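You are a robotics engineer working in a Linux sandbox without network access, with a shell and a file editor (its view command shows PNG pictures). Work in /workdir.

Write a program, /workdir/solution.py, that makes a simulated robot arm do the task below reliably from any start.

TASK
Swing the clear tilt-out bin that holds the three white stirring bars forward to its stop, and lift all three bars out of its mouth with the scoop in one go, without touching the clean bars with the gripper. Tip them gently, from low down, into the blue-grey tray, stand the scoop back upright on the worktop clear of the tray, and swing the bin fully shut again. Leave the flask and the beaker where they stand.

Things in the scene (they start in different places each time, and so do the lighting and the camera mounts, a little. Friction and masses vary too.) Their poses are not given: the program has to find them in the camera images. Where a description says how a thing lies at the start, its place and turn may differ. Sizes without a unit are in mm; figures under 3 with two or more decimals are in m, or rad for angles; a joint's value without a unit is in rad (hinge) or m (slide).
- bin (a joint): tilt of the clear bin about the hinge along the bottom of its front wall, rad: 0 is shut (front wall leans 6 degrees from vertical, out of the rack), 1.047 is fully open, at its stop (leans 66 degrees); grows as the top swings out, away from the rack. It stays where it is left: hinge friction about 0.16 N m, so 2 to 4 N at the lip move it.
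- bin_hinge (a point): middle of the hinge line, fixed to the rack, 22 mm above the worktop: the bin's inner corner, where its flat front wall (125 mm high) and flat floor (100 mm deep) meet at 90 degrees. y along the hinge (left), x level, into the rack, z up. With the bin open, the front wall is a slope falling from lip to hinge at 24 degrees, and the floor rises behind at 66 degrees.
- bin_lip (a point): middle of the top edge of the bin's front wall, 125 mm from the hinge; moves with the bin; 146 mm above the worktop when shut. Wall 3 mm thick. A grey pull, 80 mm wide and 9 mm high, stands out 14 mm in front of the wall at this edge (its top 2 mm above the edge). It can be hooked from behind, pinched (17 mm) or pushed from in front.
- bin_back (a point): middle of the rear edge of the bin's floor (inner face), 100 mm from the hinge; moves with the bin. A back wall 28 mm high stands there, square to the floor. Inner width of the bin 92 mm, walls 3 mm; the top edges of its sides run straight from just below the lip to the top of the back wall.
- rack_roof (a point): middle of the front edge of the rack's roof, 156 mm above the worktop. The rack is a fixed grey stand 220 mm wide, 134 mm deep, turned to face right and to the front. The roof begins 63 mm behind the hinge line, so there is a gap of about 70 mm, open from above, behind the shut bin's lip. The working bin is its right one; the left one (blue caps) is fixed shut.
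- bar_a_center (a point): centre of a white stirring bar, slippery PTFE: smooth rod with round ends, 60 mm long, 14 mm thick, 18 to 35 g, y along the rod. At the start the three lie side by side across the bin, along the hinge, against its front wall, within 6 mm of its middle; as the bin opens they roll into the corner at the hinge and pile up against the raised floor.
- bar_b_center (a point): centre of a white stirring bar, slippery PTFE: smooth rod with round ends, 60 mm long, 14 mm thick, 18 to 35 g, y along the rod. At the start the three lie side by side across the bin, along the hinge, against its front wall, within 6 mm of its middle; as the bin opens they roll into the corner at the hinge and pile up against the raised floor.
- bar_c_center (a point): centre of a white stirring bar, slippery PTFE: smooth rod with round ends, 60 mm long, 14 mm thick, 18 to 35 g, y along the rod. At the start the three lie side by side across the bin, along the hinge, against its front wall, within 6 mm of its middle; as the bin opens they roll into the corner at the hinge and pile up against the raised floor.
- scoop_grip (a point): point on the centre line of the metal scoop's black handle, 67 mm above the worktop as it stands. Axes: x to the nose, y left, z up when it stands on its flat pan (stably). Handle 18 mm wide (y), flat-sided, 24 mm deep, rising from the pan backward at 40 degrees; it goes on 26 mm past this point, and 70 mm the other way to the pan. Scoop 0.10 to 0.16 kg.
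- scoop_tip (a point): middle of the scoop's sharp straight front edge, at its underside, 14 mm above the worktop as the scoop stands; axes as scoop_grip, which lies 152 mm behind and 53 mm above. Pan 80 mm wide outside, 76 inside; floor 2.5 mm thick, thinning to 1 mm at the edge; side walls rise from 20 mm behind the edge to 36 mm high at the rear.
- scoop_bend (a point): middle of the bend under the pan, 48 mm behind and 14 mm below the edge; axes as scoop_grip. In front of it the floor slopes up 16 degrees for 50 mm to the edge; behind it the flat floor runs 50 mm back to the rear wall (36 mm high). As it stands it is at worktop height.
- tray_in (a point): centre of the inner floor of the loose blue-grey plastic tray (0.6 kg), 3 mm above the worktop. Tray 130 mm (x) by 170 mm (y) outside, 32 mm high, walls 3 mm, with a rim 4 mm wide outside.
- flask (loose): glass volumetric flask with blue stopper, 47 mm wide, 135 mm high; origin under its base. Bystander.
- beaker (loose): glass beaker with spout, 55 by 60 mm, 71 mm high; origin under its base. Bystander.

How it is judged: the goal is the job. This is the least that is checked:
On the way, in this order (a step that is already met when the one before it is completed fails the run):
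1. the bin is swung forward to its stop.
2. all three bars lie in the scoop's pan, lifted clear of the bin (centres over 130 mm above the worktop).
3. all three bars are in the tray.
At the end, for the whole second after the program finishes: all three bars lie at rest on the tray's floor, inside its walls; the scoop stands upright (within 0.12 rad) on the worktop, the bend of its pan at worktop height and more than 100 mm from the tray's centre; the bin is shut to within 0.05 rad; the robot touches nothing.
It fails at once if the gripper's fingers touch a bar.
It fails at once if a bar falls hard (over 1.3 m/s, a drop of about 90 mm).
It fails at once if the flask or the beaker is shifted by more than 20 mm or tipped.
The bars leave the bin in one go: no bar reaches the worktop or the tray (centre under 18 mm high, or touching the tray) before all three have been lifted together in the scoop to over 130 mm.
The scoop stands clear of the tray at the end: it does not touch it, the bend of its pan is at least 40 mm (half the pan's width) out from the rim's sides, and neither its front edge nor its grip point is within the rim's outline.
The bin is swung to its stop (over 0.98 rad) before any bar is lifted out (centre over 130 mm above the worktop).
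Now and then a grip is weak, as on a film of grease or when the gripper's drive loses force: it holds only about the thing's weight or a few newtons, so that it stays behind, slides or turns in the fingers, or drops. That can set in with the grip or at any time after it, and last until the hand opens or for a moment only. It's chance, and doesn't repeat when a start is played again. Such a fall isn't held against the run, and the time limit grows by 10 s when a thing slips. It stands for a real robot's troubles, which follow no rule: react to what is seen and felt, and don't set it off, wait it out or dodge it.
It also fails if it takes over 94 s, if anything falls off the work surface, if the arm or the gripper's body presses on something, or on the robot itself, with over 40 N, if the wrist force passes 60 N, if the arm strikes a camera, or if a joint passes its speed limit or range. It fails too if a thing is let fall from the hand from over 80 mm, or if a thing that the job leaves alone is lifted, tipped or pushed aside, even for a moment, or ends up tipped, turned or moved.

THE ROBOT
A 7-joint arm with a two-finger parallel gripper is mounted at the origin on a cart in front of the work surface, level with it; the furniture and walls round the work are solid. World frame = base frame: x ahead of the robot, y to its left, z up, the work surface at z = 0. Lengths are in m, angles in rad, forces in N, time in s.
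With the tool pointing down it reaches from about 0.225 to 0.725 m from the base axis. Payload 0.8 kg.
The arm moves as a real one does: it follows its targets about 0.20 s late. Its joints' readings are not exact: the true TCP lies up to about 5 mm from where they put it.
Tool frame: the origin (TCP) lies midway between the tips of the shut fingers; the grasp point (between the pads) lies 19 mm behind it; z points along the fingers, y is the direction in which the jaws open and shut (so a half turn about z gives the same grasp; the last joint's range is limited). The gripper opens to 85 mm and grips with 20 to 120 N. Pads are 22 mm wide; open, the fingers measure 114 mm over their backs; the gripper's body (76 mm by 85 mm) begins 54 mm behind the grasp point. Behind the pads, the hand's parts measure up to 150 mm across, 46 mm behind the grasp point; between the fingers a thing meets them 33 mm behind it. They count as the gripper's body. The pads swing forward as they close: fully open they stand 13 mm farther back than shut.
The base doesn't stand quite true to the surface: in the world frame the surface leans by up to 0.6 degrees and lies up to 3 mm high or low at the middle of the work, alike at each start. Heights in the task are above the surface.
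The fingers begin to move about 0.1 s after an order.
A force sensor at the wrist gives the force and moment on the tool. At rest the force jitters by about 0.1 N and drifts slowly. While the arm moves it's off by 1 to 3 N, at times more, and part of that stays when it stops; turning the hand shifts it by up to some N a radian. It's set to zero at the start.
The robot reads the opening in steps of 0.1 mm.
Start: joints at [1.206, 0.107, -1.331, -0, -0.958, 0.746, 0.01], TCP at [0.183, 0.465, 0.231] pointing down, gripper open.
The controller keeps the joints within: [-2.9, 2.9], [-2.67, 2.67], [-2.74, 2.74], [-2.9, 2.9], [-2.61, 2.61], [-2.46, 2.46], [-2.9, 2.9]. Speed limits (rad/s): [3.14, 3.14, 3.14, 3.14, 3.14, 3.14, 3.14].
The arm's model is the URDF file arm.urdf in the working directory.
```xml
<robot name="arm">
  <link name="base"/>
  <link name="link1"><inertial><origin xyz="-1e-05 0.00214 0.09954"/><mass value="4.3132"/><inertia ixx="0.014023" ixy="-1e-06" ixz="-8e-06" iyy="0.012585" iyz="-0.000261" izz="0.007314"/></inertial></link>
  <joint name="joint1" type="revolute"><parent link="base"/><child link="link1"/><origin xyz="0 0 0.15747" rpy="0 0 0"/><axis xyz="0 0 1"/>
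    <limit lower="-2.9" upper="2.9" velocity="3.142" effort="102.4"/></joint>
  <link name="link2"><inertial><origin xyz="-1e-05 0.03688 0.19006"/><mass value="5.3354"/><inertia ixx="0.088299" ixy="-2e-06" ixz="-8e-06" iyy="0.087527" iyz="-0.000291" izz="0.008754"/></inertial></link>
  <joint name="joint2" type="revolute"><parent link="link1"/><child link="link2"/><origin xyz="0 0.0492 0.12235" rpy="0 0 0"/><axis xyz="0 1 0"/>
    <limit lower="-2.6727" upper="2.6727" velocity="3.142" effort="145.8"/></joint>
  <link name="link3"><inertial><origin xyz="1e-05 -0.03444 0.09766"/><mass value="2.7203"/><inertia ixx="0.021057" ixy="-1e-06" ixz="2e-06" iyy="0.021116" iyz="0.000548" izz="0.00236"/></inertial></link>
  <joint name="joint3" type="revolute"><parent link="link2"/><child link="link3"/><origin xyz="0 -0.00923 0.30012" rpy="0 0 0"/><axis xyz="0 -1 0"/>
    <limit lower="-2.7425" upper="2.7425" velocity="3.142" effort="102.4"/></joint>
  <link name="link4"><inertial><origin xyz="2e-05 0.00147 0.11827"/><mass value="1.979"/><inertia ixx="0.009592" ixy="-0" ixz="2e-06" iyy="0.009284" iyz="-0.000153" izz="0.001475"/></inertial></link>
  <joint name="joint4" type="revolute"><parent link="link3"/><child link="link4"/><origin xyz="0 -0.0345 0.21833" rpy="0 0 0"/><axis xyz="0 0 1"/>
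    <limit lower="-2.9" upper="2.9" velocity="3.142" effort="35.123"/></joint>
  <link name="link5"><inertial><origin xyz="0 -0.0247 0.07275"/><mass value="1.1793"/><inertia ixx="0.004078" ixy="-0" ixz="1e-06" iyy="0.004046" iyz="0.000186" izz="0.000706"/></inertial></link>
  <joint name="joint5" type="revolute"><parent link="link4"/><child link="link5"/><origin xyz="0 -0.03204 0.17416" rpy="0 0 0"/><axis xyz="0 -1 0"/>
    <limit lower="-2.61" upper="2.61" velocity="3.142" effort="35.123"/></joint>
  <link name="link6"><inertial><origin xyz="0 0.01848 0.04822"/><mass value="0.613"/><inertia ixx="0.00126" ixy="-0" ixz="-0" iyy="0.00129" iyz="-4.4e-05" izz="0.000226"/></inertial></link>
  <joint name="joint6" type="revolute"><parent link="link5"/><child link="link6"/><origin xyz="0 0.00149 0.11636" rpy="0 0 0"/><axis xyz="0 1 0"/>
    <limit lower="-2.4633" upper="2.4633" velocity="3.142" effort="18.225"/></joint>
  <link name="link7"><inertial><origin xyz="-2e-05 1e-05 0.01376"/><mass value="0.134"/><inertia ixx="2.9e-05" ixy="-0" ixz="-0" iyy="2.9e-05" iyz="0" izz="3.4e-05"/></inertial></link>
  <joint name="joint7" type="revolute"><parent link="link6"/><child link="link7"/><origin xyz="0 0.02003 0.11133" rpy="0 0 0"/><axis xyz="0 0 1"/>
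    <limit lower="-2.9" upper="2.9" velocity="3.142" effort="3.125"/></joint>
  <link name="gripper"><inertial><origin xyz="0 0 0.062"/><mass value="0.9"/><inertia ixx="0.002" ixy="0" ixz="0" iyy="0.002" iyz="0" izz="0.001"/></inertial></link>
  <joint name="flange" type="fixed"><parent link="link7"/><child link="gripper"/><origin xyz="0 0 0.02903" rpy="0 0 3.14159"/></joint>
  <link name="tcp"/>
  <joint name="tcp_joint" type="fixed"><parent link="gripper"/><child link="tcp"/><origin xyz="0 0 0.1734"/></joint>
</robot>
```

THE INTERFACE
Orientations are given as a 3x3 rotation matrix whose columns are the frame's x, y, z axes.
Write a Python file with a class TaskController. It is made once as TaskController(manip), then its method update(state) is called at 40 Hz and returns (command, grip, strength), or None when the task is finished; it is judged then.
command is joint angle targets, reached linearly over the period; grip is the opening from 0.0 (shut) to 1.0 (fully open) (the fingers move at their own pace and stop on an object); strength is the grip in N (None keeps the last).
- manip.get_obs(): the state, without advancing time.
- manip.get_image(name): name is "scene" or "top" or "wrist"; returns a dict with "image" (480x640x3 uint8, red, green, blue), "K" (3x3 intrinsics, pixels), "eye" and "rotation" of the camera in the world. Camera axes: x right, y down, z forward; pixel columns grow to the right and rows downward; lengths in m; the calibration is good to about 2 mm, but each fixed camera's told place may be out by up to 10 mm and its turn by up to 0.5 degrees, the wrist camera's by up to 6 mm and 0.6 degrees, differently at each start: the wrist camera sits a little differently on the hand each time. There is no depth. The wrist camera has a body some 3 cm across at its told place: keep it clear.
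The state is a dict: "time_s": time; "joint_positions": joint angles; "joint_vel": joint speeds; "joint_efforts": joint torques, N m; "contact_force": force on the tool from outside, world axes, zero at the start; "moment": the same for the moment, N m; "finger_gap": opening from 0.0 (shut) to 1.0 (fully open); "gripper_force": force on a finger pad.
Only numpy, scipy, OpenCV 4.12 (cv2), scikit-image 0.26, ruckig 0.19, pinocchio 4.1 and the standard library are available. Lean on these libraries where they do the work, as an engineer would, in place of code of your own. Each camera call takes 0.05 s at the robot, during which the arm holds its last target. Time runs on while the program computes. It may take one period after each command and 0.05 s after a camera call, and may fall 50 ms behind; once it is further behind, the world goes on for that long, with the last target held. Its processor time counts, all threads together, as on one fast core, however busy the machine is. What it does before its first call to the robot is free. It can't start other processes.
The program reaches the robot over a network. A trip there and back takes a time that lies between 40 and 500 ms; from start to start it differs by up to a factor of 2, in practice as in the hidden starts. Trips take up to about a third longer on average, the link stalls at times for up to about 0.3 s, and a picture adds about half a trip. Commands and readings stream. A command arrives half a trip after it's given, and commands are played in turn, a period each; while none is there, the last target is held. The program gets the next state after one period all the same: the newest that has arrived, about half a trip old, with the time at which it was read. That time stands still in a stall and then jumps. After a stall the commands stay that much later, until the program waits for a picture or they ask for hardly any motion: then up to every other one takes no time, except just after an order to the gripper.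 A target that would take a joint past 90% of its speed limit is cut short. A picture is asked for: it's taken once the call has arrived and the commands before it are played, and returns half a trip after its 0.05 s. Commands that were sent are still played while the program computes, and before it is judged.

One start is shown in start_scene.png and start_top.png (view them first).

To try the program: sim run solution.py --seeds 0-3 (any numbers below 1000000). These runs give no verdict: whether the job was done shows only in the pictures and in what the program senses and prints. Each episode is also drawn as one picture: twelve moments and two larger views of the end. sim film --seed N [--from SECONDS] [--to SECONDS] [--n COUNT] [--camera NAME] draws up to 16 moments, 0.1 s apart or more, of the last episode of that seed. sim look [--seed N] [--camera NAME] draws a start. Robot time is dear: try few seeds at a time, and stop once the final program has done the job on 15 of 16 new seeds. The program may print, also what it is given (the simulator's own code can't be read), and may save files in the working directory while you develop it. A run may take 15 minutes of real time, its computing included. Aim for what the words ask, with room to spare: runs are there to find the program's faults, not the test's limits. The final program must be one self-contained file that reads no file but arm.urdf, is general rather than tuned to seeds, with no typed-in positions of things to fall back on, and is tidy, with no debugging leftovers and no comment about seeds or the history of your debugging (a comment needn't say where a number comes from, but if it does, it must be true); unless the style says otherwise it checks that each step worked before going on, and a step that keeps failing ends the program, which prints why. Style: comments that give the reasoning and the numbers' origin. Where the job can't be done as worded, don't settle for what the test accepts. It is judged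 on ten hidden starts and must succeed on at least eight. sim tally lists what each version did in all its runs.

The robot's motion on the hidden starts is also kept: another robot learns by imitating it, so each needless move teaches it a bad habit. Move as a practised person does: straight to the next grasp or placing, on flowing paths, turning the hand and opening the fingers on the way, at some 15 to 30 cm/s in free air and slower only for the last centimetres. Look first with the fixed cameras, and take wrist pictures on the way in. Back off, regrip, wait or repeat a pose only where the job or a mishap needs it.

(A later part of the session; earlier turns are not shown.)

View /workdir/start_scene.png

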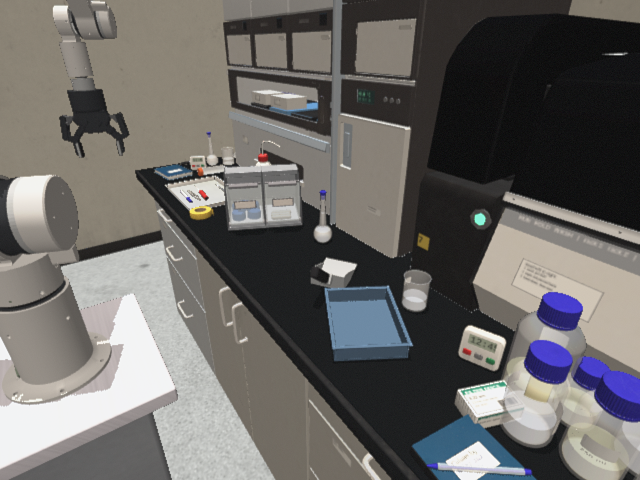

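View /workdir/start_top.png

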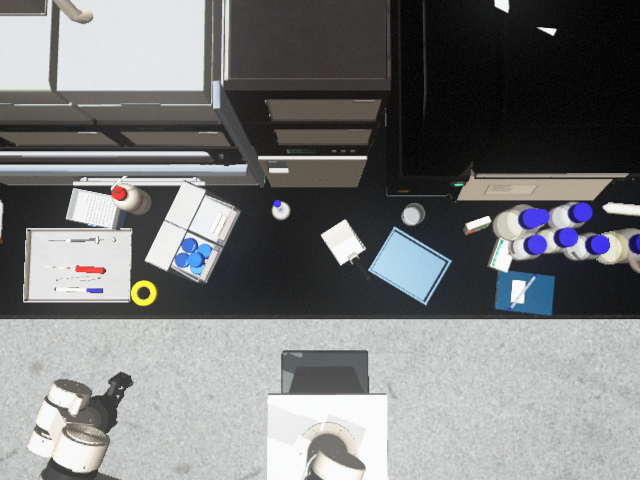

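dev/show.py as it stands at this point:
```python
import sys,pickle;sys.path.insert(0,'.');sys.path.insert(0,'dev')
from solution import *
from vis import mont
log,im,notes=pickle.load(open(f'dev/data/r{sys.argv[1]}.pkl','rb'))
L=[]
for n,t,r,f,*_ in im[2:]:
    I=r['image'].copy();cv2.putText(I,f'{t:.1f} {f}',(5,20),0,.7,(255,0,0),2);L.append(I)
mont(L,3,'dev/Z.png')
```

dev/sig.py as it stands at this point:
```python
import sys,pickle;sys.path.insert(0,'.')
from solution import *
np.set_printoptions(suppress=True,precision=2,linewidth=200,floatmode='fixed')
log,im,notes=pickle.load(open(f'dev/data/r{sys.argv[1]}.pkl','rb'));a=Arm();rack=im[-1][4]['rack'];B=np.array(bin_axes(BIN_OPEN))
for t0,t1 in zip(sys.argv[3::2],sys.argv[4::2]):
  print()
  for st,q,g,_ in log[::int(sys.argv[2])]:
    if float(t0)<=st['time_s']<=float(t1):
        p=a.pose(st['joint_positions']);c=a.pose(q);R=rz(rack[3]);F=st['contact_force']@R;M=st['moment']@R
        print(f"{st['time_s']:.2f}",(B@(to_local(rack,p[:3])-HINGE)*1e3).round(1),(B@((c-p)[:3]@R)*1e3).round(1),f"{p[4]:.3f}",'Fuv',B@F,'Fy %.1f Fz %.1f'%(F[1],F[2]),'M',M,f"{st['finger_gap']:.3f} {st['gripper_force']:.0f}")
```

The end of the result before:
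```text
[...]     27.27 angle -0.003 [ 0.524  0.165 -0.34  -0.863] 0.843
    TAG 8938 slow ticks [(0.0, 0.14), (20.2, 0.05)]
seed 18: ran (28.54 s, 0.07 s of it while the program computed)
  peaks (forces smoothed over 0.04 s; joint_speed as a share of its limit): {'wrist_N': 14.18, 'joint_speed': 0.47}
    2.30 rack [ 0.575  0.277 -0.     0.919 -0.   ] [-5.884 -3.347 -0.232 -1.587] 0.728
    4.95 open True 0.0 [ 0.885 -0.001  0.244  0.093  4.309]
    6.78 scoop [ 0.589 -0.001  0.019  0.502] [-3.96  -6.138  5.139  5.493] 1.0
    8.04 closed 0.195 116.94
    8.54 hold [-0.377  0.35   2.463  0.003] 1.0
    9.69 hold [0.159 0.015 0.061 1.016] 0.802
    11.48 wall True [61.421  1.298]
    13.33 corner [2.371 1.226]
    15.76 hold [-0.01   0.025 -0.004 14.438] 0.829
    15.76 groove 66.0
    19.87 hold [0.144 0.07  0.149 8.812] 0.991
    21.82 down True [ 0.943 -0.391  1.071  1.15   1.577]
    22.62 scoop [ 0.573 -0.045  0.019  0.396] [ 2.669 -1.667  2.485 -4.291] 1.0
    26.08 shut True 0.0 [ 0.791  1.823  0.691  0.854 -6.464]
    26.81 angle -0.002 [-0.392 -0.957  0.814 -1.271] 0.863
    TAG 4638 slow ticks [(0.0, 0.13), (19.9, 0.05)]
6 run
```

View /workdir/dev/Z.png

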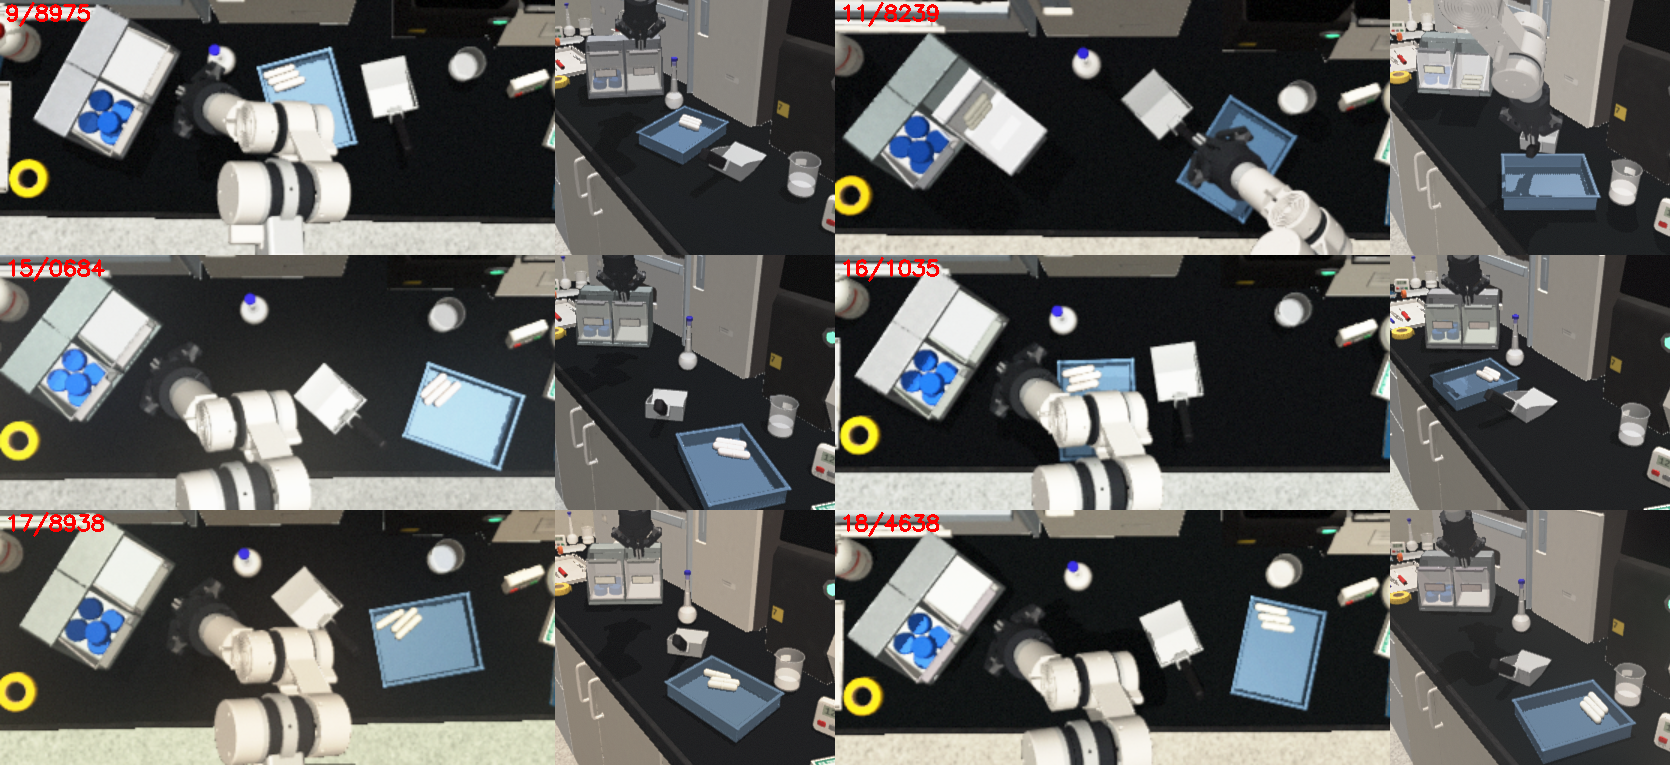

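```bash
cd /workdir; python3 dev/show.py 8239; python3 dev/sig.py 8239 1 8.1 9.9; sim film --seed 11 --from 8 --to 9.6 --n 16 --camera wrist
```

View /workdir/dev/Z.png

```text

8.11 [311.50 -98.00] [-2.70 -2.00] 0.500 Fuv [-0.33 -0.57] Fy -0.0 Fz -0.7 M [0.08 0.37 0.00] 0.544 0
8.13 [311.00 -98.40] [-2.20 -1.60] 0.500 Fuv [-0.14 -0.82] Fy -0.7 Fz -0.8 M [0.06 0.37 0.01] 0.502 0
8.15 [310.70 -98.50] [-1.90 -1.50] 0.500 Fuv [-0.43 -0.59] Fy -0.5 Fz -0.7 M [0.06 0.37 0.00] 0.473 0
8.18 [310.40 -98.60] [-1.60 -1.40] 0.500 Fuv [ 0.09 -0.35] Fy -0.9 Fz -0.3 M [ 0.05  0.37 -0.01] 0.430 0
8.21 [310.10 -98.80] [-1.30 -1.20] 0.500 Fuv [ 0.29 -0.36] Fy -0.4 Fz -0.2 M [0.06 0.37 0.00] 0.372 0
8.23 [309.90 -98.90] [-1.10 -1.10] 0.500 Fuv [ 0.54 -0.38] Fy -0.3 Fz -0.1 M [ 0.05  0.36 -0.00] 0.328 0
8.25 [309.80 -98.90] [-1.00 -1.10] 0.500 Fuv [ 0.46 -0.53] Fy -0.2 Fz -0.3 M [ 0.05  0.36 -0.02] 0.298 0
8.28 [309.70 -99.00] [-0.90 -1.00] 0.500 Fuv [1.39 0.02] Fy -1.1 Fz 0.6 M [0.15 0.35 0.06] 0.254 1
8.31 [309.40 -99.00] [-0.60 -1.00] 0.501 Fuv [2.58 2.25] Fy 2.3 Fz 3.1 M [0.11 0.06 0.04] 0.202 63
8.33 [309.30 -98.80] [-0.60 -1.10] 0.501 Fuv [1.44 0.45] Fy -0.1 Fz 1.0 M [0.15 0.20 0.06] 0.195 117
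8.36 [309.30 -98.70] [-0.40 -1.10] 0.501 Fuv [0.82 0.01] Fy 0.0 Fz 0.3 M [0.17 0.36 0.05] 0.195 117
8.38 [309.20 -98.80] [-0.30 -0.90] 0.501 Fuv [2.13 1.34] Fy 0.3 Fz 2.1 M [0.15 0.24 0.04] 0.195 117
8.40 [309.30 -98.80] [-0.10 -0.40] 0.501 Fuv [1.19 0.77] Fy 0.3 Fz 1.2 M [0.16 0.15 0.05] 0.195 117
8.43 [309.30 -98.80] [0.20 0.30] 0.501 Fuv [2.10 1.28] Fy 0.6 Fz 2.0 M [0.18 0.17 0.07] 0.195 117
8.46 [309.20 -98.80] [0.70 1.30] 0.501 Fuv [2.01 1.24] Fy 0.6 Fz 2.0 M [0.21 0.22 0.07] 0.195 117
8.48 [309.20 -98.80] [1.30 2.70] 0.501 Fuv [0.86 0.88] Fy 1.0 Fz 1.2 M [0.10 0.19 0.16] 0.195 117
8.51 [309.10 -98.90] [2.20 4.60] 0.501 Fuv [1.40 0.97] Fy 0.2 Fz 1.5 M [0.09 0.17 0.08] 0.195 117
8.53 [309.10 -99.00] [3.20 6.90] 0.501 Fuv [1.73 1.14] Fy 0.5 Fz 1.7 M [0.09 0.19 0.07] 0.195 117
8.56 [309.10 -99.10] [4.30 9.60] 0.501 Fuv [1.24 0.37] Fy 0.2 Fz 0.8 M [0.06 0.25 0.02] 0.202 64
8.58 [309.10 -99.30] [ 5.70 12.70] 0.501 Fuv [1.02 0.14] Fy 0.3 Fz 0.5 M [0.03 0.32 0.00] 0.208 27
8.60 [309.10 -99.40] [ 7.10 16.00] 0.501 Fuv [ 0.95 -0.26] Fy 0.1 Fz 0.2 M [0.03 0.33 0.00] 0.209 15
8.63 [309.10 -99.50] [ 8.60 19.50] 0.501 Fuv [ 0.56 -0.35] Fy 0.2 Fz -0.1 M [0.02 0.34 0.00] 0.211 7
8.66 [309.10 -99.50] [10.20 23.00] 0.501 Fuv [ 0.27 -0.27] Fy 0.1 Fz -0.1 M [0.02 0.35 0.02] 0.211 6
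8.68 [309.10 -99.40] [11.80 26.50] 0.501 Fuv [-0.08 -0.59] Fy -0.2 Fz -0.6 M [-0.04  0.34 -0.02] 0.211 5
8.71 [309.10 -99.20] [13.40 29.90] 0.501 Fuv [ 0.09 -0.89] Fy -0.3 Fz -0.8 M [-0.10  0.34 -0.05] 0.211 5
8.73 [309.50 -98.80] [14.70 33.30] 0.500 Fuv [-0.17 -1.56] Fy -0.4 Fz -1.5 M [-0.07  0.44 -0.09] 0.211 5
8.76 [310.00 -98.20] [15.80 36.30] 0.499 Fuv [ 0.27 -1.87] Fy 0.4 Fz -1.6 M [-0.02  0.46 -0.05] 0.211 5
8.78 [310.50 -97.00] [16.80 38.70] 0.498 Fuv [ 0.61 -1.14] Fy 0.7 Fz -0.8 M [ 0.03  0.46 -0.02] 0.211 5
8.80 [311.00 -95.90] [-0.00 -0.00] 0.498 Fuv [ 0.70 -1.30] Fy 0.1 Fz -0.9 M [ 0.04  0.47 -0.02] 0.211 5
9.01 [321.90 -68.50] [-10.90 -27.40] 0.501 Fuv [ 1.36 -0.03] Fy -0.1 Fz 0.5 M [0.09 0.33 0.01] 0.206 3
9.03 [323.00 -65.40] [-12.10 -30.60] 0.502 Fuv [2.45 0.18] Fy -0.2 Fz 1.2 M [ 0.05  0.32 -0.01] 0.180 0
9.06 [324.10 -63.10] [-13.30 -33.10] 0.503 Fuv [1.46 0.77] Fy -0.5 Fz 1.3 M [ 0.03  0.31 -0.00] 0.132 0
9.07 [324.70 -61.90] [-14.00 -34.70] 0.503 Fuv [1.18 0.51] Fy -0.4 Fz 0.9 M [ 0.02  0.32 -0.01] 0.100 0
9.11 [325.50 -60.40] [-14.90 -36.10] 0.502 Fuv [ 1.62 -0.04] Fy -0.2 Fz 0.6 M [ 0.05  0.35 -0.01] 0.038 0
picture: /workdir/pics/part_3_11.png
```

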